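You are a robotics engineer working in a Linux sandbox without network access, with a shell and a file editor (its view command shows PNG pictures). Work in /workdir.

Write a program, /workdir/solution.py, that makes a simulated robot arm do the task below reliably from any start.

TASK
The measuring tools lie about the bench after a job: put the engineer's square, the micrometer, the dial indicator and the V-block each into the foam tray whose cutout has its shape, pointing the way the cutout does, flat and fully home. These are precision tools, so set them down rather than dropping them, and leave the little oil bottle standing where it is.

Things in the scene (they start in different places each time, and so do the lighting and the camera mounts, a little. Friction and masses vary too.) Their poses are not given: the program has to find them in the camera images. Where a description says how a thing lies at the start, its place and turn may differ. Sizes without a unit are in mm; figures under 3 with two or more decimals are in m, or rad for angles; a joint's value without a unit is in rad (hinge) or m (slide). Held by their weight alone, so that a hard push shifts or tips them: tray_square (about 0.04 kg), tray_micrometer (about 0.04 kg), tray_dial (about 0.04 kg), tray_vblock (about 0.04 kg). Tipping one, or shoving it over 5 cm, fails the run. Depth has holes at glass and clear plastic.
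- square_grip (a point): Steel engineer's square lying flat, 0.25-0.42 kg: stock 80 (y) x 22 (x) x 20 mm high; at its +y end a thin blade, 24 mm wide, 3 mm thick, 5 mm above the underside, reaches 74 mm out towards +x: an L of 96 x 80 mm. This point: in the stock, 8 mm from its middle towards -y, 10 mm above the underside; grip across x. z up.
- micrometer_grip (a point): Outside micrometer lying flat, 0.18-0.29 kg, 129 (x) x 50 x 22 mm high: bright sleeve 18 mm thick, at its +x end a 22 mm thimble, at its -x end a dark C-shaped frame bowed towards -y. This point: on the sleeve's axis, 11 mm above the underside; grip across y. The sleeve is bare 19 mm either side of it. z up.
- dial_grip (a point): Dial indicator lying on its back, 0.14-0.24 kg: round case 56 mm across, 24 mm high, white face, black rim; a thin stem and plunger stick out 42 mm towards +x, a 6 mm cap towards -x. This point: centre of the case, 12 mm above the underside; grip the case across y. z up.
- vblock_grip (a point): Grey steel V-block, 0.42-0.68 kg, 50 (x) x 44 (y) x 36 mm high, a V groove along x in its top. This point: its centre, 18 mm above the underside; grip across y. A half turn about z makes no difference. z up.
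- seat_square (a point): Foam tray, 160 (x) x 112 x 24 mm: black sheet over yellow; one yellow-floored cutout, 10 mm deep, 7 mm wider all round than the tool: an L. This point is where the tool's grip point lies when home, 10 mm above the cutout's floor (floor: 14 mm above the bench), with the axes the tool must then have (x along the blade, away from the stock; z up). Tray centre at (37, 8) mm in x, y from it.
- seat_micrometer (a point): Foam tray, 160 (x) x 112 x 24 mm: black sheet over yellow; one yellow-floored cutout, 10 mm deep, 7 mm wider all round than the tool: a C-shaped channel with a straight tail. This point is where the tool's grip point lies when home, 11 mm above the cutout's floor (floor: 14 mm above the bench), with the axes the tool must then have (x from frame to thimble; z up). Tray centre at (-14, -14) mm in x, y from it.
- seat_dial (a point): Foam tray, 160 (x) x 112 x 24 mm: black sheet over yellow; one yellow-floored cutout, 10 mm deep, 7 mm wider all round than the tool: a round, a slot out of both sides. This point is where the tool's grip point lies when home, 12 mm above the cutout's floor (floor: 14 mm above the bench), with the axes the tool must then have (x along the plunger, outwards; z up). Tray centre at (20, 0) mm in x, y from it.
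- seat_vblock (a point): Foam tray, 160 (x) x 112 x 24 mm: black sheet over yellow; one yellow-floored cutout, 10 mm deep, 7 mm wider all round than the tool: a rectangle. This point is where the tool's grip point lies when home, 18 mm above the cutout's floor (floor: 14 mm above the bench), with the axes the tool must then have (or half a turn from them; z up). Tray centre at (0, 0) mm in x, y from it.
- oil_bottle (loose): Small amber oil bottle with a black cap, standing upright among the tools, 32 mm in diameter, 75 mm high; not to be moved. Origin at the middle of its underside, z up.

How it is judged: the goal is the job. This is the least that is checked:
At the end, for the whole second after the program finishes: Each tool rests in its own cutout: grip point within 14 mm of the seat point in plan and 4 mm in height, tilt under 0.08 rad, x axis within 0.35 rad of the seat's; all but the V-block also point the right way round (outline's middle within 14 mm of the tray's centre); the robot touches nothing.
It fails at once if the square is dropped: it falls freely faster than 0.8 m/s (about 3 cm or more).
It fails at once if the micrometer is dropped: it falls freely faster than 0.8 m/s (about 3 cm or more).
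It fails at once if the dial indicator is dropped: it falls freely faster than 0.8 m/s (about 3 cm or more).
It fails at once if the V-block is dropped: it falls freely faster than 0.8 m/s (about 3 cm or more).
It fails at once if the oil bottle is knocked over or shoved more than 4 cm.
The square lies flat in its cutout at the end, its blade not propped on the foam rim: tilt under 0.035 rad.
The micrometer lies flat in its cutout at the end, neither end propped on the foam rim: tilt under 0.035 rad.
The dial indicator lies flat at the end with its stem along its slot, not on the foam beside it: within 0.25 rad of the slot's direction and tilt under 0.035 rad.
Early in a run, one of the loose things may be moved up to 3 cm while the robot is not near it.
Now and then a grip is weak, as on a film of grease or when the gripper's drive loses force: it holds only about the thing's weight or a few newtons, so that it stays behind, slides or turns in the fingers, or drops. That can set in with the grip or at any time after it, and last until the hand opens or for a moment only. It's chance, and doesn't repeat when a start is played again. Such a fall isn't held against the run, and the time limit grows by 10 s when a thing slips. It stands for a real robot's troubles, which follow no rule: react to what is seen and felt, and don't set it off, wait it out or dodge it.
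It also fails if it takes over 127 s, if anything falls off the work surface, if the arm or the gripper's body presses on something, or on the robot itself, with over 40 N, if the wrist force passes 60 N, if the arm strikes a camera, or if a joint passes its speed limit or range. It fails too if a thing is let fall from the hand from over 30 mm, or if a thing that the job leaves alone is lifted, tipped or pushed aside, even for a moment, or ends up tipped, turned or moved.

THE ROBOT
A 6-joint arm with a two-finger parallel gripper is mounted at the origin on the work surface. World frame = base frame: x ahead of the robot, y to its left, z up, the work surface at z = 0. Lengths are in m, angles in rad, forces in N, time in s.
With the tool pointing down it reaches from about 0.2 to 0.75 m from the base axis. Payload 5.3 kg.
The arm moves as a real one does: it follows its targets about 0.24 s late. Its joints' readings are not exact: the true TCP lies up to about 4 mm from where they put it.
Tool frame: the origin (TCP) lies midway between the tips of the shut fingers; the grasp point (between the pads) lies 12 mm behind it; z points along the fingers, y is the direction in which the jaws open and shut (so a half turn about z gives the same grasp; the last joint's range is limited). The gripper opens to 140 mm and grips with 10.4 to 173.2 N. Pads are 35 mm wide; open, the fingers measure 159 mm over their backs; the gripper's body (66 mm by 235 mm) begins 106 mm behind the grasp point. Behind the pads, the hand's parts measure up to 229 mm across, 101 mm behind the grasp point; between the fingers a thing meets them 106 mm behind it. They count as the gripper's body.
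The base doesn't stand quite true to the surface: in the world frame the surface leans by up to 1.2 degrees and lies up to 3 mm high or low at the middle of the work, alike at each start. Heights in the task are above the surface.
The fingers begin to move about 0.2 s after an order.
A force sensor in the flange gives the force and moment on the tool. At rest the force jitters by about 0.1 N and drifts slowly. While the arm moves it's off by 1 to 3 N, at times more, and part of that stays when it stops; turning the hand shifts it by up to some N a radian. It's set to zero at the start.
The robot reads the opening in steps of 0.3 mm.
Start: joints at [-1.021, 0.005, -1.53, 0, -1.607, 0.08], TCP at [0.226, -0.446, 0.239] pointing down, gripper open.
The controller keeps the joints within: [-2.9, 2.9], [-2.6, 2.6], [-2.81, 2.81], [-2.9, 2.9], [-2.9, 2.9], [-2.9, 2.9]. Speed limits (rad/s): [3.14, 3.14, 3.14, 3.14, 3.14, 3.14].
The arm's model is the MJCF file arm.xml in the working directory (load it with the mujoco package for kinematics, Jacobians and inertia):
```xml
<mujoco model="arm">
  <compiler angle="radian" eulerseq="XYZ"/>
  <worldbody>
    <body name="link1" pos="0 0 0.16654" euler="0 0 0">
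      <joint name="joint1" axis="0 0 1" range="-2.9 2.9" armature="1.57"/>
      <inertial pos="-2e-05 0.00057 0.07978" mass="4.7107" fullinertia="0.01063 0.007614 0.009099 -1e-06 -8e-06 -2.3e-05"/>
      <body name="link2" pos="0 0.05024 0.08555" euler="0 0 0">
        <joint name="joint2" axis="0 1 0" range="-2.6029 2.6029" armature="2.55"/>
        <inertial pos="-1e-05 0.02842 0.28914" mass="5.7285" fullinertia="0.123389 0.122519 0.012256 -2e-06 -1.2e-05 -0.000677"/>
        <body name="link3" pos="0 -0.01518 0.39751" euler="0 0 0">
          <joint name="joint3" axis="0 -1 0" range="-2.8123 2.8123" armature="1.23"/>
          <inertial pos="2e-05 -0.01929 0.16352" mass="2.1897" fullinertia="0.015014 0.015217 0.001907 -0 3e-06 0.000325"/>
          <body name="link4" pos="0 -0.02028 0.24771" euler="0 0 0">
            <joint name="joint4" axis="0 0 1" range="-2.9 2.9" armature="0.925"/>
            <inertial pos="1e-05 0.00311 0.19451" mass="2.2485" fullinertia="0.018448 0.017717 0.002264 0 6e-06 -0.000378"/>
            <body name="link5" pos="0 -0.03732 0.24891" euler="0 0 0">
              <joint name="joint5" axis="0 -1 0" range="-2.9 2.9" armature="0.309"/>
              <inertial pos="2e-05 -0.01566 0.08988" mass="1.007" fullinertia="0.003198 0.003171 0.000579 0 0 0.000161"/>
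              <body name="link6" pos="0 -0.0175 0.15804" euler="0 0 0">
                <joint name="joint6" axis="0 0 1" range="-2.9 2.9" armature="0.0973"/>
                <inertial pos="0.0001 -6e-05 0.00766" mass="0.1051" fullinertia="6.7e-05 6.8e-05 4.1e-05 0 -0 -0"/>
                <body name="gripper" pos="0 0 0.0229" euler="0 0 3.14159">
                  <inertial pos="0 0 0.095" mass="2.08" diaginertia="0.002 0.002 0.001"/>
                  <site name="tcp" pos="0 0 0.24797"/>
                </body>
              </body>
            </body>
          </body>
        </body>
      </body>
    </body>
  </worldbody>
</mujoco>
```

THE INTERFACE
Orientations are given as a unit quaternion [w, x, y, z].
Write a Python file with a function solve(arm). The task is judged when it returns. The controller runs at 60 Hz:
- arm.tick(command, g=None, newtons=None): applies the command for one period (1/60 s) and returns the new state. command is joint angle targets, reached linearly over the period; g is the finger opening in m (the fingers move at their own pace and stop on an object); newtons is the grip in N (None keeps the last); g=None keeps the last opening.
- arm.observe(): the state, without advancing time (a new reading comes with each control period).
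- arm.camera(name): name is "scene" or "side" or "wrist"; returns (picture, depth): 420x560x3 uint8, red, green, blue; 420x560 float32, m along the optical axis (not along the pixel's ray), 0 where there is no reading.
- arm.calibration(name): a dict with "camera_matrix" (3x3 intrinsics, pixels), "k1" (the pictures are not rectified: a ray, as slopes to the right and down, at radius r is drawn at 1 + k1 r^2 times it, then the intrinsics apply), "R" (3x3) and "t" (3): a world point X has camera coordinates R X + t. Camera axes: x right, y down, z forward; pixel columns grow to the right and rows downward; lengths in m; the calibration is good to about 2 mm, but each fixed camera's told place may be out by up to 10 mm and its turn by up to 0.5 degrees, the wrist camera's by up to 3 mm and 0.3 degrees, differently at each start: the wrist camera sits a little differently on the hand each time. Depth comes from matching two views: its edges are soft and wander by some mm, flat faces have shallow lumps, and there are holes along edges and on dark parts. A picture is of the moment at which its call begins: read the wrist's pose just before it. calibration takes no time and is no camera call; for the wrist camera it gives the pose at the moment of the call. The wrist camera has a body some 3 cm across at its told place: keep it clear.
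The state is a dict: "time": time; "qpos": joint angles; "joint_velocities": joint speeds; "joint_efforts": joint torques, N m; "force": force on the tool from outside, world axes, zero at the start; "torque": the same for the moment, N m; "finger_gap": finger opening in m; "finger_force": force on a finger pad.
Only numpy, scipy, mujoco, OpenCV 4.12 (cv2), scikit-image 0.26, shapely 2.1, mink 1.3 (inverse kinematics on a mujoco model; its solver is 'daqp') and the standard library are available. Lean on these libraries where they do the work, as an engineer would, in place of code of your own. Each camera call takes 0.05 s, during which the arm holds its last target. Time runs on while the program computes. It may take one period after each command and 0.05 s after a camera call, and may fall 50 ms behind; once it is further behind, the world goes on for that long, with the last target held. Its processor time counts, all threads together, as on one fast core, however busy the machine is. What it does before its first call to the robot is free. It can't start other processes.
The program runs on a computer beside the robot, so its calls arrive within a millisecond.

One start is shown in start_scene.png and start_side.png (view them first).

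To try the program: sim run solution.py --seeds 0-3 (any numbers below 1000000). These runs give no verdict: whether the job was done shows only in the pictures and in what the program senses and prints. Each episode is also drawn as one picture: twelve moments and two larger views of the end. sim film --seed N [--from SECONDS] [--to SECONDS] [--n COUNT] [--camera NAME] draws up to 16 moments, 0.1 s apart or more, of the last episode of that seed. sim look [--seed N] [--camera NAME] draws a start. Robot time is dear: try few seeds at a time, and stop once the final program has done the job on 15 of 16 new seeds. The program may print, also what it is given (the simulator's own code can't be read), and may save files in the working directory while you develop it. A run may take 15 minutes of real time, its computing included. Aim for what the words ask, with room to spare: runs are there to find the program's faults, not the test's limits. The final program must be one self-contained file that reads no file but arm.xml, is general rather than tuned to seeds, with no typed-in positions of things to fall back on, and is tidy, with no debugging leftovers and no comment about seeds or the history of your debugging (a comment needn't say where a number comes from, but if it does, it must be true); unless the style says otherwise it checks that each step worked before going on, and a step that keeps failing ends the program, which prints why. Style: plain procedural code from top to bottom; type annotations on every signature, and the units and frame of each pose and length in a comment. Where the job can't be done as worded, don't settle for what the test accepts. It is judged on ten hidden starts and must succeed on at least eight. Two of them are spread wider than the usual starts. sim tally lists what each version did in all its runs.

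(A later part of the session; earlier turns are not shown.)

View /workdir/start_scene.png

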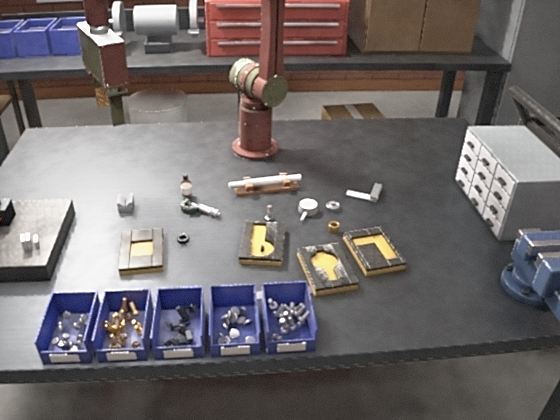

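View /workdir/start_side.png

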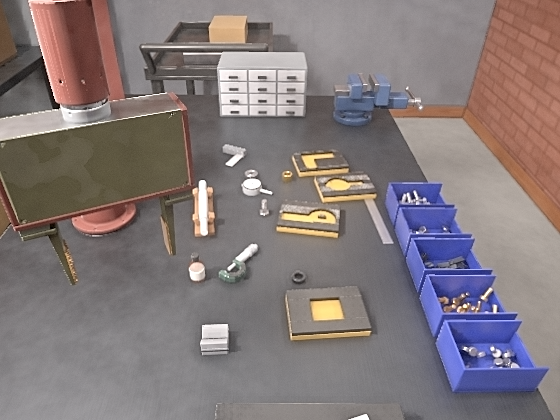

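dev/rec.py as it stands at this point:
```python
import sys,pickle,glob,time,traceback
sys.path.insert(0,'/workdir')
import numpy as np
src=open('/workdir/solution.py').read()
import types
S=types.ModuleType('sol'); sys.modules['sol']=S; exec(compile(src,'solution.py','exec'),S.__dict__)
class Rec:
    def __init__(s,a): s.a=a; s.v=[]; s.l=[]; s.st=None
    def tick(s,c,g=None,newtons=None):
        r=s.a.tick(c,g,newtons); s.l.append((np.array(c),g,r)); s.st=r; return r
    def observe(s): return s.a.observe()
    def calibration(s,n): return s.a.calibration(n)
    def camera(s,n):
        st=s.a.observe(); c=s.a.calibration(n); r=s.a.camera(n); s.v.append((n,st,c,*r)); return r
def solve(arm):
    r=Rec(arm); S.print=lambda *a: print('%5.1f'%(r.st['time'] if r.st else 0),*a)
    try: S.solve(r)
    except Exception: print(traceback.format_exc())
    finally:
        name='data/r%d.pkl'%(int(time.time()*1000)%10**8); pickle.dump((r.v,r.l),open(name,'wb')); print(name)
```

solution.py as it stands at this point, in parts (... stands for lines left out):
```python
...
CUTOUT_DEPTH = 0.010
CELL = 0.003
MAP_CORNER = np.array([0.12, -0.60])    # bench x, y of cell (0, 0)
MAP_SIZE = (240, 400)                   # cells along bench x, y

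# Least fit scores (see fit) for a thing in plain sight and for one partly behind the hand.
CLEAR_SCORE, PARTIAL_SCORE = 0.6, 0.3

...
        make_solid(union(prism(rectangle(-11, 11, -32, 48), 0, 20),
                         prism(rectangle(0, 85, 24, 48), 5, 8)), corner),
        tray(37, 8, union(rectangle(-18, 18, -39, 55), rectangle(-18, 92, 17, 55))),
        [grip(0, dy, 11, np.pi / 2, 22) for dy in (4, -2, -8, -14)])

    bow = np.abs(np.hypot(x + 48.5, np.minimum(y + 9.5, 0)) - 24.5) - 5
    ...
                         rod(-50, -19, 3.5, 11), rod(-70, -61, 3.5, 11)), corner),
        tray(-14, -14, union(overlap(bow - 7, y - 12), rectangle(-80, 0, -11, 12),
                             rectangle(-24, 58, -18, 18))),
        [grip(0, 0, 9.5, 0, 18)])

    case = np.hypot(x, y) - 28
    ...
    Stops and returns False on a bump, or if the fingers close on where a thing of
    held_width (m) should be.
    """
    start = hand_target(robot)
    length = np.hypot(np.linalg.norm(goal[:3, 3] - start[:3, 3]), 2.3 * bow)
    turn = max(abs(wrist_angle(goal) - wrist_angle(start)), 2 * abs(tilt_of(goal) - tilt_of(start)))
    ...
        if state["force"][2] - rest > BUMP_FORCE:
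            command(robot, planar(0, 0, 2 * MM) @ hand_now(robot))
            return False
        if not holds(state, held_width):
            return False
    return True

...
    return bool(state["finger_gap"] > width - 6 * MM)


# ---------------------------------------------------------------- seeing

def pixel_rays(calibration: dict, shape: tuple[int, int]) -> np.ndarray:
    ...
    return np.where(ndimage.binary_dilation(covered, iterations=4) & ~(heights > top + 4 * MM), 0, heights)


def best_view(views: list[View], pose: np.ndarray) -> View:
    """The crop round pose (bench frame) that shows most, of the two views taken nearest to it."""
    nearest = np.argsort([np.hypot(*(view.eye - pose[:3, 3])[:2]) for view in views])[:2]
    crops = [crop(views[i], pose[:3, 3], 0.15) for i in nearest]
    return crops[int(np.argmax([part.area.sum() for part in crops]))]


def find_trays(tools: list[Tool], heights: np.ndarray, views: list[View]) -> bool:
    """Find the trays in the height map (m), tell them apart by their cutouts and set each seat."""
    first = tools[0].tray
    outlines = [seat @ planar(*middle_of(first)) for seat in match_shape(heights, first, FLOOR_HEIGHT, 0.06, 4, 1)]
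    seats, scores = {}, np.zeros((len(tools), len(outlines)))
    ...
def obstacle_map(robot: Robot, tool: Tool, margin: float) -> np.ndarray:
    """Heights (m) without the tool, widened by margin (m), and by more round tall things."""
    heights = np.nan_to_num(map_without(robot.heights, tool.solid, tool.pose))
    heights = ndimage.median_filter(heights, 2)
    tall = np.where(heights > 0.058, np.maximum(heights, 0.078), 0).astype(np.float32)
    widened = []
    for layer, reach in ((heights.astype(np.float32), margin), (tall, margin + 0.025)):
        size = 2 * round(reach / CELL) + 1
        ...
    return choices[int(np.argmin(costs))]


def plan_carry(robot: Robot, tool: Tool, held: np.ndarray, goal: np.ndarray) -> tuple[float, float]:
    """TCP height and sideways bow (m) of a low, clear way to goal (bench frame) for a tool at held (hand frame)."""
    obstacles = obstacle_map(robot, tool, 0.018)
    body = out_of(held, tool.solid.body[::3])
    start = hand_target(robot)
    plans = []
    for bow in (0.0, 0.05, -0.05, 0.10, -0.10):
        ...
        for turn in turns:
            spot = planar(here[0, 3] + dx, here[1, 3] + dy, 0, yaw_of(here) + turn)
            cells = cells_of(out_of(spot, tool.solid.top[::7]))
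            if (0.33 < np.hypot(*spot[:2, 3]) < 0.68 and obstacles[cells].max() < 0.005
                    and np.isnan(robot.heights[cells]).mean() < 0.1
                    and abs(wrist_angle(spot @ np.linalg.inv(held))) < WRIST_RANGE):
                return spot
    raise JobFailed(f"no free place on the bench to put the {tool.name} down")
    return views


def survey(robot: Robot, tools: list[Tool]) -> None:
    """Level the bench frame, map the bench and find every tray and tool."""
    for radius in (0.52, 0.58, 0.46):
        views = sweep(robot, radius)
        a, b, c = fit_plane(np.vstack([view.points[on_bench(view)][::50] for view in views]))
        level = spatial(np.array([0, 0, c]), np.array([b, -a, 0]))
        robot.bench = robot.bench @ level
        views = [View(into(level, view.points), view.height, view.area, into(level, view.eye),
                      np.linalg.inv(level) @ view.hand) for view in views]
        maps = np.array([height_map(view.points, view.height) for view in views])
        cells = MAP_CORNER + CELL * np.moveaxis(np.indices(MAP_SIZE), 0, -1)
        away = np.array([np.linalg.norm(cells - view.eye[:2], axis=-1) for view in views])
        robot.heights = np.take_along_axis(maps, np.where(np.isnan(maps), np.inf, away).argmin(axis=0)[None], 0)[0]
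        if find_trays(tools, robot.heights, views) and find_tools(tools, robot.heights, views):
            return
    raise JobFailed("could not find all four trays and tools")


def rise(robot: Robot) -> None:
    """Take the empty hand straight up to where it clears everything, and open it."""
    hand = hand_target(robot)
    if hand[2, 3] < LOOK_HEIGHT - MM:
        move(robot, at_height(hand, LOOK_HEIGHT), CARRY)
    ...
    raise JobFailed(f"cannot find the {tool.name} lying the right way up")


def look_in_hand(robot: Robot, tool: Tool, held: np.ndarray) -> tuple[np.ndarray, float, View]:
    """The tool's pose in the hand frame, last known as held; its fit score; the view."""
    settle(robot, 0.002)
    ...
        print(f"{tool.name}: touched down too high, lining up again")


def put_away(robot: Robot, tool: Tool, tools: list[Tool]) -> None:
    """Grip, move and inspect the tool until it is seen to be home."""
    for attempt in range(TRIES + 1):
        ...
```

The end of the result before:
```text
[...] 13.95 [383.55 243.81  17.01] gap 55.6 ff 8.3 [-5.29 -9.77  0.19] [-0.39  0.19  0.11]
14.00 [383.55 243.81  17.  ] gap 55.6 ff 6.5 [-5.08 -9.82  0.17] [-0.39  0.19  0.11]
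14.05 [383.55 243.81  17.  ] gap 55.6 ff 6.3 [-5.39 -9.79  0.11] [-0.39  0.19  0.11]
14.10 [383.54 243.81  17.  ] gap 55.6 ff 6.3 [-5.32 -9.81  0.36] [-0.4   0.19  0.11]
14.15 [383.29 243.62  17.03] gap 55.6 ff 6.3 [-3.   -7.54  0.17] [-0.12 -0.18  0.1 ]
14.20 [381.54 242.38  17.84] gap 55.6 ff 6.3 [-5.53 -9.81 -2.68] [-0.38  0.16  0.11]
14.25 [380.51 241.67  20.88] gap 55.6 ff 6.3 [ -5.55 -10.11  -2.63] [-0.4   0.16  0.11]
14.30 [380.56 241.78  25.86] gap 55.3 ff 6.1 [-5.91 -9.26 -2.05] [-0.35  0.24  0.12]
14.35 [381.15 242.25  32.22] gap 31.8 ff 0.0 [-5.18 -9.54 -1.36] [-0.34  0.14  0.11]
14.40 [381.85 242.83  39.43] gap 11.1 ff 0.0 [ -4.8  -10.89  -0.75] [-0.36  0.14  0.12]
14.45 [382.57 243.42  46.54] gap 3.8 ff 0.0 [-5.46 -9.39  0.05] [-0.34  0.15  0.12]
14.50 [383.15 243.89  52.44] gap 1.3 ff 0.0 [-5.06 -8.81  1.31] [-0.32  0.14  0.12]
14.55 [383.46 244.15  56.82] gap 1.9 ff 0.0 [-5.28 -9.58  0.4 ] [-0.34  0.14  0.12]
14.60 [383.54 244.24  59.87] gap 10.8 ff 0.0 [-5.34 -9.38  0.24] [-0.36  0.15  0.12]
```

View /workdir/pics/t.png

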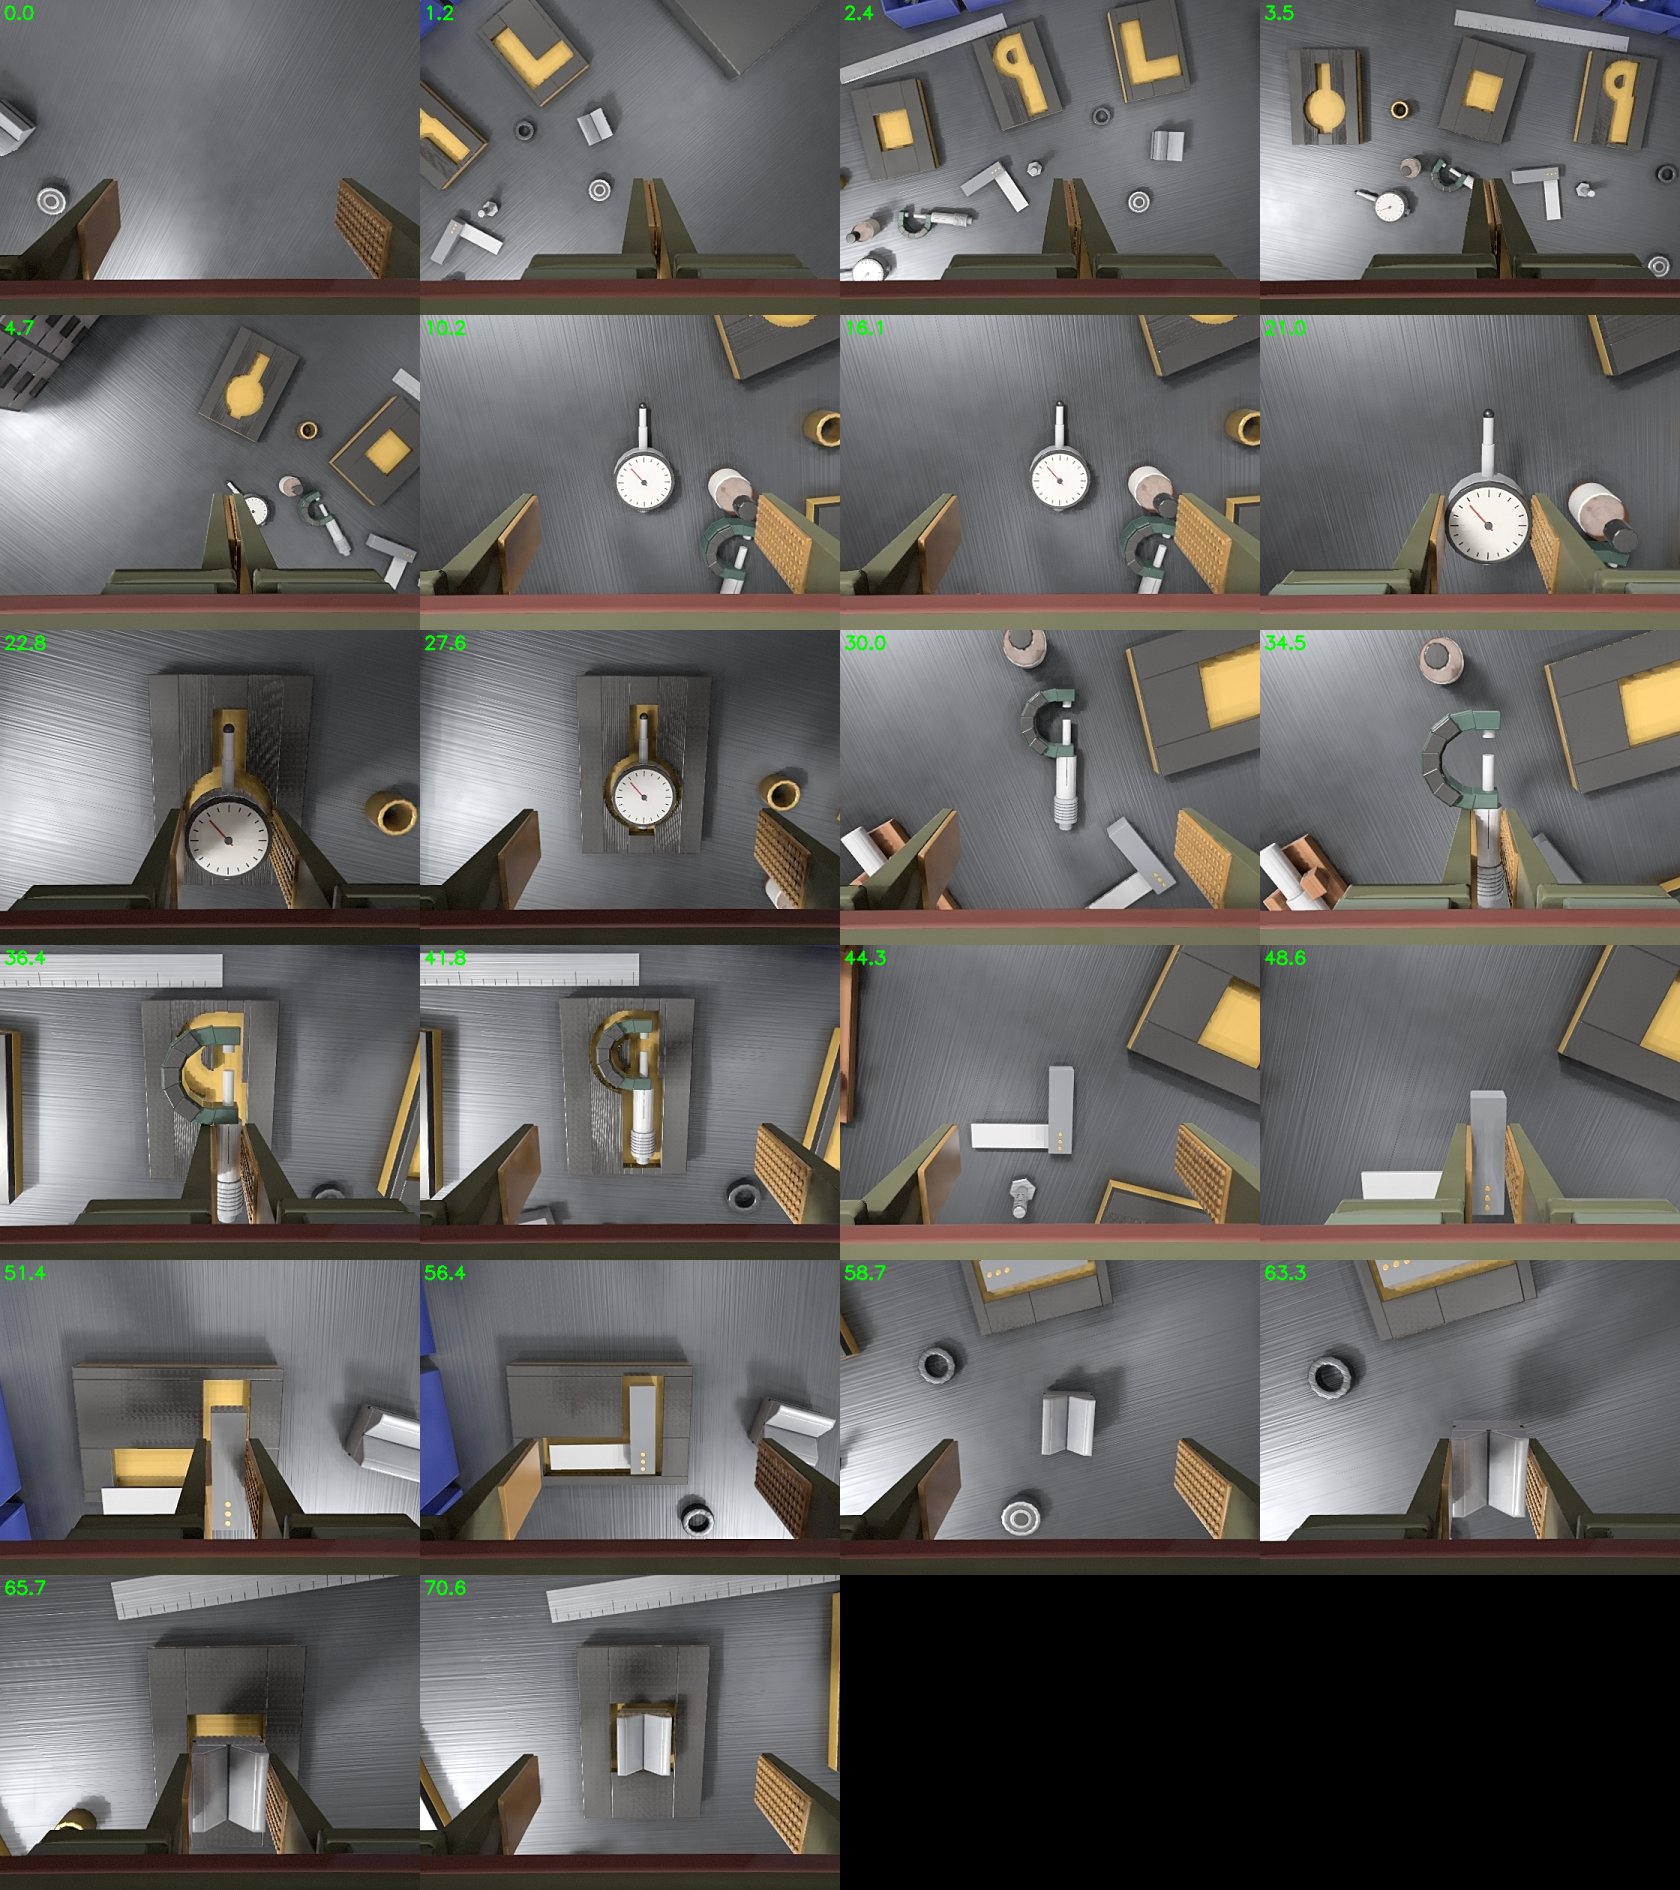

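```bash
cd /workdir; python - <<'E'
s=open('solution.py').read()
def rep(a,b):
    global s
    assert s.count(a)==1,(s.count(a),a); s=s.replace(a,b)
def section(a,b,new):
    global s
    i=s.index(a); j=s.index(b,i); s=s[:i]+new+s[j:]
rep("TRIES = 5 ","TRIES = 6 ")
rep("[grip(0, dy, 11, np.pi / 2, 22) for dy in (4, -2, -8, -14)])","[grip(0, dy, 11, np.pi / 2, 22) for dy in (4, -2, -8, -14, -20)] + [grip(0, 8, 11, 0, 80)])")
rep("[grip(0, 0, 9.5, 0, 18)])","[grip(0, 0, 9.5, 0, 18), grip(20, 0, 9.5, 0, 22), grip(34, 0, 9.5, 0, 22)])")
section("def move(","    start = hand_target",'''def move(robot: Robot, goal: np.ndarray, speed: float, bow: float = 0.0, gripping: bool = False) -> bool:
    """Move the hand smoothly to goal (bench frame) at a mean speed (m/s), bowing by bow (m).

    Stops and returns False on a bump or, if gripping, when the grip's force gives way.
    """
''')
rep("""        if not holds(state, held_width):
            return False""","""        if gripping and not firm(state):
            return False""")
rep('''# ---------------------------------------------------------------- seeing''','''def firm(state: dict) -> bool:
    """Whether the pads press on something with most of the ordered force."""
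    return bool(state["finger_force"] > GRIP_FORCE / 2 and state["finger_gap"] > 0.010)


# ---------------------------------------------------------------- seeing''')
section("def best_view","def find_trays",'''def best_view(views: list[View], pose: np.ndarray) -> View:
    """The crop round pose (bench frame) from the view that shows most of it, nearest to straight down."""
    away = np.array([np.hypot(*(view.eye - pose[:3, 3])[:2]) for view in views])
    nearest = np.argsort(away)[:len(views) // 2]
    crops = [crop(views[i], pose[:3, 3], 0.15) for i in nearest]
    shown = [crop(part, pose[:3, 3], 0.08).area.sum() for part in crops]
    return crops[int(np.argmax(shown * (1 - 0.4 * away[nearest])))]


''')
rep('''    heights = ndimage.median_filter(heights, 2)
''','''    heights = ndimage.median_filter(heights, 2)
    heights[ndimage.minimum_filter(np.isnan(robot.heights), 17)] = UNSEEN_HEIGHT
''')
rep("""MAP_SIZE = (240, 400)                   # cells along bench x, y
""","""MAP_SIZE = (240, 400)                   # cells along bench x, y
UNSEEN_HEIGHT = 0.055                   # assumed for wide areas that no view has shown
""")
rep("""    body = out_of(held, tool.solid.body[::3])
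""","""    body = np.vstack([out_of(held, tool.solid.body[::3]), finger_corners(robot)])
""")
rep('''def plan_carry(''','''def finger_corners(robot: Robot) -> np.ndarray:
    """The outer corners (m, hand frame) of the two finger tips at their present opening."""
    outside = robot.arm.observe()["finger_gap"] / 2 + FINGER_THICKNESS
    return np.array(list(product((-PAD_HALF_WIDTH, PAD_HALF_WIDTH), (-outside, outside), (0.0,))))


def plan_carry(''')
rep("""                    and np.isnan(robot.heights[cells]).mean() < 0.1
""","")
rep("obstacles[cells].max() < 0.005","obstacles[cells].max() < 0.006")
section("def survey(","def rise(",'''def survey(robot: Robot, tools: list[Tool]) -> None:
    """Level the bench frame, map the bench and find every tray and tool."""
    cells = MAP_CORNER + CELL * np.moveaxis(np.indices(MAP_SIZE), 0, -1)
    views: list[View] = []
    for radius in (0.50, 0.58, 0.42):       # m
        views = sweep(robot, radius) + views
        a, b, c = fit_plane(np.vstack([view.points[on_bench(view)][::50] for view in views]))
        level = spatial(np.array([0, 0, c]), np.array([b, -a, 0]))
        robot.bench = robot.bench @ level
        views = [View(into(level, view.points), view.height, view.area, into(level, view.eye),
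                      np.linalg.inv(level) @ view.hand) for view in views]
        # Each cell takes its height from the view that looks most nearly straight down on it.
        maps = np.array([height_map(view.points, view.height) for view in views])
        away = np.array([np.linalg.norm(cells - view.eye[:2], axis=-1) for view in views])
        robot.heights = np.choose(np.where(np.isnan(maps), np.inf, away).argmin(axis=0), maps)
        if find_trays(tools, robot.heights, views) and find_tools(tools, robot.heights, views):
            return
    raise JobFailed("could not find all four trays and tools")


''')
section("def look_in_hand(","def put_away(",'''def look_in_hand(robot: Robot, tool: Tool, held: np.ndarray, width: float) -> tuple[np.ndarray | None, View]:
    """The pose (hand frame) of a tool of width (m) that was last at held, or None if it fell; the view."""
    settle(robot, 0.002)
    view = take_view(robot)
    view = crop(view, view.hand[:3, 3], 0.18)
    if not holds(robot.arm.observe(), width):
        print(f"{tool.name}: slipped out of the fingers")
        return None, view
    background = on_bench(view) | on_solid(view, tool.tray, tool.seat)
    results = [fit(tool.solid, view.hand @ held, view, background, True)]
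    if results[0][1] < 0.5:
        for pitch in (-1.2, -0.8, -0.4, 0.4, 0.8, 1.2):     # rad, about the line between the pads
            swung = planar(0, 0, 4 * MM) @ spatial(np.zeros(3), np.array([0, pitch, 0])) @ planar(0, 0, -4 * MM)
            results.append(fit(tool.solid, view.hand @ swung @ held, view, background, True, 600))
    pose, score = best_fit(results)
    now = np.linalg.inv(view.hand) @ pose
    print(f"  in hand {score:.2f} d {((now-held)[:3,3]*1000).round(1)} rot {Rotation.from_matrix(now[:3,:3]@held[:3,:3].T).as_rotvec().round(3)} gap {robot.arm.observe()['finger_gap']:.4f} ff {robot.arm.observe()['finger_force']:.1f}")  #DBG
    return (now if score > PARTIAL_SCORE / 2 else held), view


def has_shifted(robot: Robot, before: np.ndarray, now: np.ndarray) -> bool:
    """Whether the grip is weak, or the tool has slid or turned between two poses (hand frame)."""
    return (not firm(robot.arm.observe()) or tilt_of(now @ np.linalg.inv(before)) > 0.12
            or abs((now - before)[2, 3]) > 0.004)


def pick(robot: Robot, tool: Tool, view: View) -> tuple[np.ndarray, float] | None:
    """Grip the tool seen in view. Returns its pose in the hand frame and its width (m), or None."""
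    in_cutout = np.hypot(*(tool.pose - tool.seat)[:2, 3]) < 0.02
    ignored = on_bench(view) | on_solid(view, tool.solid, tool.pose)
    if in_cutout:
        ignored |= on_solid(view, tool.tray, tool.seat)
    obstacles = view.points[~ignored & (np.hypot(*(view.points[:, :2] - tool.pose[:2, 3]).T) < 0.11)]
    hand, width, opening, room = choose_grip(robot, tool, obstacles)
    print(f"  grip room {room*1000:.1f} open {opening:.3f} wrist {wrist_angle(hand):.2f}")  #DBG
    robot.arm.tick(robot.kinematics.q, opening, GRIP_FORCE)
    reached = move(robot, hand @ planar(0, 0, max(LOOK_HEIGHT - 0.02 - hand[2, 3], 0.04) / hand[2, 2]), CARRY)
    set_fingers(robot, opening)
    # Where the fingers might land on something, the last part of the way is felt out.
    last_part = 0.028 if room < 2 * MM else 0.010 if in_cutout else 0.0     # m
    reached = reached and move(robot, planar(0, 0, last_part) @ hand, SLOW)
    settle(robot)
    if reached and last_part:
        touch_down(robot, hand[2, 3])
    for _ in range(2 if reached else 0):
        state = set_fingers(robot, 0.0)
        if abs(state["finger_gap"] - width) < 6 * MM and firm(state):
            return np.linalg.inv(hand_now(robot)) @ tool.pose, width
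        print(f"{tool.name}: no firm grip")
        set_fingers(robot, opening)
    return None


def hand_for(target: np.ndarray, held: np.ndarray) -> np.ndarray:
    """Hand pose that puts a tool at held (hand frame) on target, as level as it may (bench frame)."""
    hand = limit_tilt(target @ np.linalg.inv(held), 0.0 if tilt_of(held) < 0.06 else 0.4)
    return planar(*(target - hand @ held)[:3, 3]) @ hand


def carry(robot: Robot, tool: Tool, held: np.ndarray, target: np.ndarray, watching: bool) -> bool:
    """Carry the tool at held (hand frame) to above target (bench frame); if watching, only while the grip is firm."""
    goal = hand_for(target, held)
    height, bow = plan_carry(robot, tool, held, goal)
    start = hand_target(robot)
    print(f"  carry {height:.3f} bow {bow}")  #DBG
    if start[2, 3] < height - 3 * MM and not move(robot, at_height(start, height), SLOW, gripping=watching):
        return False
    return move(robot, at_height(goal, height), CARRY, bow, watching)


def set_down(robot: Robot, tool: Tool, held: np.ndarray, target: np.ndarray, rim: float, insist: bool) -> bool:
    """Lower the tool at held (hand frame) onto target (bench frame) until it touches.

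    rim (m) is how far above the target its surroundings stand. If the tool touches too high
    it is lifted again and the result is False, unless insist is set.
    """
    start = hand_target(robot)
    hand = hand_for(target, held)
    lowest = min(out_of(hand @ held, tool.solid.body)[:, 2].min(),
                 out_of(hand, finger_corners(robot))[:, 2].min() - rim)
    contact = hand[2, 3] + target[2, 3] - lowest        # m, TCP height at which it should touch
    if np.hypot(*(hand - start)[:2, 3]) > 0.006:
        move(robot, at_height(hand, start[2, 3]), SLOW)
    if move(robot, at_height(hand, contact + rim + 0.004), SLOW):
        settle(robot, 0.003)
        if holds(robot.arm.observe(), 0.016):
            touch_down(robot, contact - 0.008)
    early = hand_now(robot)[2, 3] - contact
    print(f"  touched {early*1000:.1f} mm")  #DBG
    tool.pose = target
    if early > 0.005 and not insist and firm(robot.arm.observe()):
        print(f"{tool.name}: touched down too high, lining up again")
        move(robot, start, SLOW)
        return False
    return True


def park(robot: Robot, tool: Tool, held: np.ndarray, turns: tuple[float, ...]) -> None:
    """Set the tool at held (hand frame) down on a free part of the bench, turned by one of turns (rad)."""
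    spot = free_spot(robot, tool, held, turns)
    carry(robot, tool, held, spot, False)
    set_down(robot, tool, held, spot, 0.0, True)


def transfer(robot: Robot, tool: Tool, held: np.ndarray, width: float) -> None:
    """Take a tool of width (m), gripped at held (hand frame), to its seat, or else set it down safely."""
    source, start = tool.pose, hand_target(robot)
    grip = limit_tilt(np.linalg.inv(held), 0.0)
    goals = seated_hands(tool, grip)
    move(robot, planar(0, 0, 0.025) @ start, SLOW / 2, gripping=True)
    now, _ = look_in_hand(robot, tool, held, width)
    if now is None:
        return
    if has_shifted(robot, held, now):
        print(f"{tool.name}: the grip is giving way, putting it back")
        set_down(robot, tool, now, source, 0.0, True)
        return
    held = now
    robot.heights = map_without(robot.heights, tool.solid, source)
    if not goals:
        print(f"{tool.name}: the wrist cannot turn far enough, regripping on the bench")
        park(robot, tool, held, (0.8, -0.8, 1.4, -1.4))
        return

    goal = goals[int(np.argmin([abs(wrist_angle(hand) - wrist_angle(start)) for hand in goals]))]
    turn = np.linalg.inv(tool.seat) @ goal @ np.linalg.inv(grip)    # the tool's turn in its seat
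    for attempt in range(4):
        if np.hypot(*(hand_target(robot) @ held - tool.seat)[:2, 3]) > 0.01:
            carry(robot, tool, held, tool.seat @ turn, attempt < 2)
        lost_at = at_height(hand_now(robot) @ held, 0.0)
        now, view = look_in_hand(robot, tool, held, width)
        if now is None:
            tool.pose = lost_at
            return
        shifted, held = has_shifted(robot, held, now), now
        if np.hypot(*(view.hand @ held - tool.seat)[:2, 3]) < 0.04 and tilt_of(held) < 0.5:
            seat, score = fit(tool.tray, tool.seat, view, on_bench(view), False)
            if score < 0.4:
                starts = [planar(*step, 0) @ tool.seat for step in product((-0.02, 0, 0.02), repeat=2)]
                seat, score = best_fit([fit(tool.tray, rough, view, on_bench(view), False, 800) for rough in starts])
            print(f"  seat {score:.2f} {((seat-tool.seat)[:3,3]*1000).round(1)} {wrap(yaw_of(seat)-yaw_of(tool.seat)):.3f}")  #DBG
            tool.seat = seat if score > PARTIAL_SCORE else tool.seat
            if set_down(robot, tool, held, tool.seat @ turn, CUTOUT_DEPTH, False):
                return
        elif shifted:
            break
    print(f"{tool.name}: cannot be seated with this grip, setting it down")
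    park(robot, tool, held, (0.0, 0.5, -0.5))


''')
open('solution.py','w').write(s)
E
sim run dev/rec.py --seeds 1-4
```

```text
seed 1: ran (82.87 s, 9.93 s of it while the program computed)
  peaks (forces smoothed over 0.04 s; joint_speed as a share of its limit): {'wrist_N': 25.52, 'joint_speed': 0.75}
  printed:
      4.8 tray fit scores: [0.87 0.86 0.86 0.8 ]
      4.8 tool fit scores: [1.13 0.72 0.95 1.  ]
      9.7   look 0.96 [ 0.429   0.3755 -0.0007] yaw -2.819 tilt 0.002
      9.7   grip room 34.9 open 0.040 wrist -1.11
     14.3   in hand 0.57 d [-0.3  0.2 -0.1] rot [-0.004  0.    -0.008] gap 0.0216 ff 60.0
     14.3   carry 0.056 bow 0.0
     17.9   in hand 0.57 d [ 0.1  0.1 -0.1] rot [ 0.002 -0.001  0.001] gap 0.0216 ff 60.0
     17.9   seat 0.58 [ 0.7 -0.4 -0.3] -0.017
     20.5   touched 0.5 mm
     22.4   look 0.96 [0.5035 0.0867 0.0136] yaw -0.109 tilt 0.001
     22.4 square: home at 23.0 s, 0.7 mm from the seat, tilt 0.001 rad
     25.1   look 0.95 [3.931e-01 1.995e-01 1.000e-04] yaw 0.569 tilt 0.010
     25.1   grip room 18.0 open 0.074 wrist -0.01
     29.6   in hand 0.85 d [-0.4 -0.2 -0.1] rot [-0.001 -0.003  0.008] gap 0.0550 ff 60.0
     29.6   carry 0.061 bow 0.1
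     33.2   in hand 0.85 d [ 0.  -0.  -0.1] rot [-0.001  0.     0.003] gap 0.0550 ff 60.0
     33.2   seat 0.54 [-1.  -0.2 -1. ] -0.005
     35.9   touched 0.8 mm
     37.7   look 0.94 [ 0.508  -0.3992  0.014 ] yaw -0.121 tilt 0.008
     37.7 dial indicator: home at 38.2 s, 1.0 mm from the seat, tilt 0.008 rad
     39.7   look 1.05 [ 0.4356 -0.2451 -0.0008] yaw 2.305 tilt 0.014
     39.7   grip room 24.2 open 0.036 wrist 0.40
     42.9   in hand 0.84 d [-0.   1.6 -0.5] rot [0.095 0.021 0.004] gap 0.0172 ff 19.1
     42.9 micrometer: the grip is giving way, putting it back
     44.9   touched 0.3 mm
     47.3   look 1.06 [ 0.4375 -0.2449 -0.0007] yaw 2.302 tilt 0.016
     47.3   grip room 25.0 open 0.036 wrist 0.41
     51.4   in hand 0.80 d [ 0.1  0.6 -0.2] rot [ 0.001  0.003 -0.003] gap 0.0169 ff 60.0
     51.4   carry 0.103 bow 0.0
     54.0   in hand 0.78 d [-0.2  0.1 -0.1] rot [ 0.001  0.001 -0.001] gap 0.0169 ff 60.0
     54.0   seat 0.53 [-1.4 -0.9 -0.9] 0.011
     57.2   touched -0.9 mm
     59.1   look 1.04 [ 0.5985 -0.0973  0.0128] yaw -2.893 tilt 0.020
     59.1 micrometer: home at 59.8 s, 0.6 mm from the seat, tilt 0.020 rad
     61.4   look 1.03 [ 0.4579 -0.0634 -0.0006] yaw 2.164 tilt 0.006
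     61.4   grip room 16.8 open 0.062 wrist 0.93
     65.6   in hand 0.94 d [ 0.3  0.7 -4.1] rot [ 0.006 -0.009  0.008] gap 0.0439 ff 60.0
     65.6 V-block: the grip is giving way, putting it back
     67.2   touched 0.3 mm
     69.0   look 1.05 [ 0.4582 -0.0635 -0.0005] yaw 2.169 tilt 0.004
     69.0   grip room 16.4 open 0.062 wrist 0.92
     73.6   in hand 0.94 d [-0.2  0.  -0.2] rot [ 0.007 -0.003 -0.005] gap 0.0439 ff 59.8
     73.6   carry 0.062 bow 0.0
     76.3   in hand 0.94 d [-0.  -0.  -0.1] rot [-0.    -0.    -0.001] gap 0.0439 ff 59.8
     76.3   seat 0.49 [ 0.1 -0.7 -1.2] 0.004
     79.1   touched 0.1 mm
     80.9   look 1.05 [0.6335 0.2384 0.0127] yaw 2.952 tilt 0.004
     80.9 V-block: home at 81.5 s, 0.5 mm from the seat, tilt 0.004 rad
     80.9 all four tools are home
    data/r24111707.pkl
seed 2: stopped at 127.01 s: out of time (127.01 s, 14.97 s of it while the program computed)
  peaks (forces smoothed over 0.04 s; joint_speed as a share of its limit): {'wrist_N': 13.77, 'joint_speed': 0.77}
  printed:
      4.8 tray fit scores: [0.84 0.9  0.89 0.85]
      4.8 tool fit scores: [1.05 0.9  0.98 0.98]
      9.9   look 0.97 [0.4541 0.393  0.0009] yaw 3.127 tilt 0.008
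      9.9   grip room 42.0 open 0.040 wrist -0.78
     14.5   in hand 0.58 d [ 0.2 -0.   0.4] rot [ 0.002 -0.003 -0.013] gap 0.0216 ff 60.0
     14.5   carry 0.063 bow 0.05
     18.4   in hand 0.57 d [-0.1 -0.4 -0. ] rot [-0.002  0.001  0.008] gap 0.0216 ff 60.0
     18.4   seat 0.59 [-1.   1.1  0.6] -0.004
     21.1   touched 0.7 mm
     22.9   look 0.98 [ 0.52   -0.3348  0.0147] yaw -0.151 tilt 0.006
     22.9 square: home at 23.5 s, 0.4 mm from the seat, tilt 0.006 rad
     25.6   look 1.04 [ 5.742e-01 -2.036e-01  1.000e-04] yaw 0.204 tilt 0.014
     25.6   grip room 26.8 open 0.062 wrist -0.48
     29.6   in hand 0.94 d [-0.3  0.5  0.4] rot [-0.005  0.02  -0.   ] gap 0.0439 ff 59.9
     29.6   carry 0.056 bow 0.0
     31.8   in hand 0.94 d [ 0.  -0.2 -0.1] rot [-0.003 -0.006  0.002] gap 0.0439 ff 59.9
     31.8   seat 0.48 [-1.7  1.1  0.6] 0.012
     34.5   touched 0.2 mm
     36.2   look 1.06 [ 0.6038 -0.0347  0.0142] yaw 0.195 tilt 0.007
     36.2 V-block: home at 36.8 s, 0.9 mm from the seat, tilt 0.007 rad
     38.6   look 1.10 [4.63e-01 6.50e-02 3.00e-04] yaw -0.226 tilt 0.024
     38.6   grip room 36.3 open 0.036 wrist 0.45
     42.6   in hand 0.43 d [0.5 1.6 0.6] rot [ 0.155  0.009 -0.008] gap 0.0169 ff 60.0
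     42.6 micrometer: the grip is giving way, putting it back
     44.9   touched -0.4 mm
     47.0   look 1.11 [4.633e-01 6.300e-02 4.000e-04] yaw -0.225 tilt 0.017
     47.0   grip room 35.2 open 0.036 wrist 0.45
     51.1   in hand 0.44 d [0.7 1.9 0.5] rot [ 0.16   0.006 -0.007] gap 0.0169 ff 60.0
     51.1 micrometer: the grip is giving way, putting it back
     53.5   touched -0.5 mm
     55.5   look 1.09 [0.4629 0.0613 0.0005] yaw -0.221 tilt 0.009
     55.5   grip room 32.8 open 0.036 wrist 0.44
     59.7   in hand 0.43 d [0.8 1.3 0.4] rot [ 0.087  0.003 -0.007] gap 0.0169 ff 59.9
     59.7   carry 0.057 bow 0.0
     63.7   in hand 0.43 d [0.2 0.9 0.1] rot [ 0.079  0.    -0.001] gap 0.0169 ff 59.9
     63.7   seat 0.45 [-1.3 -1.3  1.2] 0.014
     66.6   touched 6.1 mm
     66.6 micrometer: touched down too high, lining up again
     67.7   in hand 0.43 d [-0.2  0.3  0. ] rot [ 0.026 -0.001  0.   ] gap 0.0169 ff 59.9
     67.7   seat 0.45 [-0.2 -0.  -0. ] 0.001
     70.9   touched 5.7 mm
     70.9 micrometer: touched down too high, lining up again
     72.0   in hand 0.43 d [ 0.1 -0.3 -0.1] rot [-0.031 -0.001  0.001] gap 0.0169 ff 59.9
     72.0   seat 0.45 [0.3 0.  0. ] 0.001
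     74.8   touched 6.2 mm
     74.8 micrometer: touched down too high, lining up again
     75.9   in hand 0.43 d [-0.   0.5  0.1] rot [0.051 0.001 0.005] gap 0.0169 ff 59.9
     75.9   seat 0.45 [-0.1 -0.1 -0. ] 0.000
     79.4   touched 5.4 mm
     79.4 micrometer: touched down too high, lining up again
     80.1 micrometer: cannot be seated with this grip, setting it down
     80.1   carry 0.062 bow 0.0
     82.6   touched 1.5 mm
     84.8   look 1.10 [4.746e-01 1.216e-01 4.000e-04] yaw 2.767 tilt 0.017
     84.8   grip room 21.4 open 0.036 wrist -2.43
     89.5   in hand 0.43 d [1.2 1.6 0.6] rot [ 0.145  0.003 -0.008] gap 0.0169 ff 60.0
     89.5 micrometer: the grip is giving way, putting it back
     91.8   touched 0.2 mm
     93.8   look 1.10 [4.766e-01 1.242e-01 4.000e-04] yaw 2.779 tilt 0.025
     93.8   grip room 18.5 open 0.036 wrist -2.44
     98.5   in hand 0.43 d [0.9 2.4 0.7] rot [ 0.215  0.007 -0.008] gap 0.0169 ff 60.0
     98.5 micrometer: the grip is giving way, putting it back
    100.9   touched 0.1 mm
    103.1   look 1.11 [4.790e-01 1.271e-01 3.000e-04] yaw 2.785 tilt 0.019
    103.1   grip room 16.4 open 0.036 wrist -2.44
    107.8   in hand 0.43 d [0.8 1.4 0.7] rot [ 0.119  0.006 -0.011] gap 0.0169 ff 59.9
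    107.8   carry 0.058 bow 0.0
    110.3   in hand 0.43 d [-0.2 -0.1 -0.1] rot [-0.002 -0.     0.004] gap 0.0169 ff 59.9
    110.3   seat 0.43 [ 0.2 -0.4 -0. ] 0.001
    113.6   touched -3.2 mm
    115.6   look 1.05 [0.4687 0.227  0.0144] yaw -3.010 tilt 0.022
    115.6 micrometer: home at 116.3 s, 7.2 mm from the seat, tilt 0.022 rad
    118.6   look 0.95 [ 0.3112 -0.2983  0.0015] yaw -0.262 tilt 0.006
    118.6   grip room 1000.0 open 0.074 wrist -0.41
    122.6   in hand 0.87 d [-0.2  0.   0.3] rot [0.004 0.002 0.011] gap 0.0550 ff 60.0
    122.6   carry 0.104 bow 0.0
    126.4   in hand 0.85 d [-0.2 -0.3 -0.1] rot [0.001 0.    0.005] gap 0.0550 ff 60.0
    126.4   seat 0.59 [ 1.2  0.7 -0. ] -0.013
    data/r24149371.pkl
seed 3: ran (67.39 s, 9.78 s of it while the program computed)
  peaks (forces smoothed over 0.04 s; joint_speed as a share of its limit): {'wrist_N': 6.49, 'joint_speed': 0.78}
  printed:
      4.8 tray fit scores: [0.85 0.87 0.92 0.84]
      4.8 tool fit scores: [1.   0.91 0.92 1.  ]
      9.7   look 1.04 [ 0.2849  0.3339 -0.0015] yaw 0.622 tilt 0.010
      9.7   grip room 1000.0 open 0.062 wrist 0.33
     13.7   in hand 0.95 d [ 0.1  0.3 -0.2] rot [0.003 0.008 0.001] gap 0.0439 ff 60.0
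     13.7   carry 0.057 bow 0.0
     16.4   in hand 0.94 d [ 0.   0.1 -0.1] rot [ 0.003 -0.002 -0.008] gap 0.0439 ff 60.0
     16.4   seat 0.48 [ 0.2 -1.5 -1.5] -0.004
     19.2   touched 0.1 mm
     21.0   look 1.05 [0.6487 0.1835 0.0122] yaw -0.199 tilt 0.004
     21.0 V-block: home at 21.6 s, 0.1 mm from the seat, tilt 0.004 rad
     23.1   look 0.96 [ 0.4795  0.2217 -0.001 ] yaw 2.513 tilt 0.002
     23.1   grip room 49.2 open 0.040 wrist -0.44
     27.5   in hand 0.56 d [ 0.1  0.3 -0.2] rot [-0.008  0.003 -0.007] gap 0.0216 ff 60.0
     27.5   carry 0.056 bow 0.0
     30.6   in hand 0.56 d [-0.1  0.3 -0. ] rot [-0.002 -0.    -0.004] gap 0.0216 ff 60.0
     30.6   seat 0.57 [ 0.  -0.7 -1.9] -0.003
     33.3   touched 0.5 mm
     35.2   look 0.97 [0.5525 0.3402 0.0125] yaw -0.091 tilt 0.001
     35.2 square: home at 35.8 s, 0.6 mm from the seat, tilt 0.001 rad
     37.6   look 0.93 [ 4.192e-01 -1.119e-01 -1.000e-04] yaw 1.194 tilt 0.009
     37.6   grip room 24.7 open 0.074 wrist 1.78
     42.2   in hand 0.82 d [ 0.5  0.4 -0.2] rot [-0.002  0.007  0.013] gap 0.0550 ff 60.0
     42.2   carry 0.056 bow 0.0
     44.5   in hand 0.82 d [ 0.  -0.1 -0. ] rot [-0.003 -0.003 -0.004] gap 0.0550 ff 60.0
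     44.5   seat 0.39 [-0.6 -2.3 -0.9] -0.011
     48.0   touched 0.9 mm
     49.8   look 0.94 [ 0.5516 -0.2462  0.0137] yaw 0.132 tilt 0.005
     49.8 dial indicator: home at 50.4 s, 0.6 mm from the seat, tilt 0.005 rad
     53.5   look 1.03 [ 0.4341 -0.4559 -0.0009] yaw -3.005 tilt 0.013
     53.5   grip room 64.8 open 0.036 wrist -0.88
     57.6   in hand 0.78 d [-0.   0.1 -0.2] rot [-0.002  0.    -0.007] gap 0.0165 ff 59.8
     57.6   carry 0.064 bow 0.0
     60.5   in hand 0.77 d [ 0.1 -0.4 -0. ] rot [ 0.   -0.    0.01] gap 0.0165 ff 59.8
     60.5   seat 0.53 [-1.1 -0.9 -1.3] -0.010
     63.4   touched -0.8 mm
     65.3   look 1.04 [ 0.5549 -0.0603  0.0124] yaw 3.040 tilt 0.016
     65.3 micrometer: home at 66.0 s, 0.7 mm from the seat, tilt 0.016 rad
     65.3 all four tools are home
    data/r24094668.pkl
seed 4: ran (72.78 s, 10.78 s of it while the program computed)
  peaks (forces smoothed over 0.04 s; joint_speed as a share of its limit): {'wrist_N': 12.5, 'joint_speed': 0.61}
  printed:
      4.8 tray fit scores: [ 0.85  0.87 -0.44  0.86]
     11.4 tray fit scores: [0.82 0.84 0.86 0.88]
     11.4 tool fit scores: [0.97 0.75 0.99 1.03]
     16.2   look 1.03 [ 4.504e-01 -2.958e-01 -3.000e-04] yaw 2.523 tilt 0.005
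     16.2   grip room 26.2 open 0.062 wrist 0.11
     20.1   in hand 0.94 d [ 0.1  0.  -0.1] rot [-0.006 -0.006 -0.001] gap 0.0439 ff 60.0
     20.1   carry 0.105 bow 0.0
     23.6   in hand 0.93 d [ 0.   0.3 -0. ] rot [ 0.005  0.    -0.002] gap 0.0439 ff 60.0
     23.6   seat 0.49 [-0.4 -1.  -0.4] 0.007
     26.6   touched 0.1 mm
     28.4   look 1.03 [0.6127 0.1842 0.013 ] yaw -3.060 tilt 0.007
     28.4 V-block: home at 29.0 s, 0.7 mm from the seat, tilt 0.007 rad
     30.6   look 0.92 [ 4.646e-01 -6.700e-03  4.000e-04] yaw 0.900 tilt 0.012
     30.6   grip room 38.7 open 0.074 wrist -0.83
     35.2   in hand 0.85 d [-0.1 -0.  -0.1] rot [ 0.008 -0.002 -0.   ] gap 0.0550 ff 60.0
     35.2   carry 0.056 bow 0.05
     37.9   in hand 0.85 d [ 0.1  0.3 -0. ] rot [-0.002 -0.003 -0.001] gap 0.0550 ff 60.0
     37.9   seat 0.54 [-1.6  0.  -0.4] 0.002
     40.6   touched 0.9 mm
     42.4   look 0.92 [ 0.5184 -0.4222  0.0142] yaw 0.232 tilt 0.008
     42.4 dial indicator: home at 43.0 s, 0.8 mm from the seat, tilt 0.008 rad
     44.6   look 0.97 [ 5.955e-01 -2.005e-01 -2.000e-04] yaw 0.944 tilt 0.004
     44.6   grip room 41.8 open 0.040 wrist 0.37
     48.7   in hand 0.54 d [0.3 0.5 0. ] rot [-0.005  0.001 -0.004] gap 0.0216 ff 60.0
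     48.7   carry 0.076 bow 0.0
     52.2   in hand 0.53 d [-0.1 -0.1 -0.1] rot [ 0.001  0.001 -0.003] gap 0.0216 ff 60.0
     52.2   seat 0.61 [ 0.7 -1.1 -0.4] -0.002
     55.0   touched 0.7 mm
     56.9   look 0.96 [0.613  0.3803 0.0132] yaw 0.059 tilt 0.002
     56.9 square: home at 57.5 s, 1.3 mm from the seat, tilt 0.002 rad
     58.9   look 1.04 [ 0.4246  0.373  -0.001 ] yaw 2.553 tilt 0.022
     58.9   grip room 78.8 open 0.036 wrist 1.38
     63.1   in hand 0.76 d [0.7 0.1 0. ] rot [-0.006 -0.001  0.   ] gap 0.0165 ff 59.9
     63.1   carry 0.055 bow -0.05
     66.0   in hand 0.77 d [-0.1 -0.  -0.1] rot [-0.005 -0.002 -0.003] gap 0.0165 ff 59.9
     66.0   seat 0.51 [-1.3 -0.7 -0.6] -0.010
     68.9   touched -0.9 mm
     70.8   look 1.06 [ 0.6214 -0.0081  0.013 ] yaw 2.951 tilt 0.021
     70.8 micrometer: home at 71.4 s, 0.1 mm from the seat, tilt 0.021 rad
     70.8 all four tools are home
    data/r24099856.pkl
seed 1 drawn, picture: /workdir/pics/film_9_1.png
seed 2 drawn, picture: /workdir/pics/film_9_2.png
seed 3 drawn, picture: /workdir/pics/film_9_3.png
seed 4 drawn, picture: /workdir/pics/film_9_4.png
4 run
```

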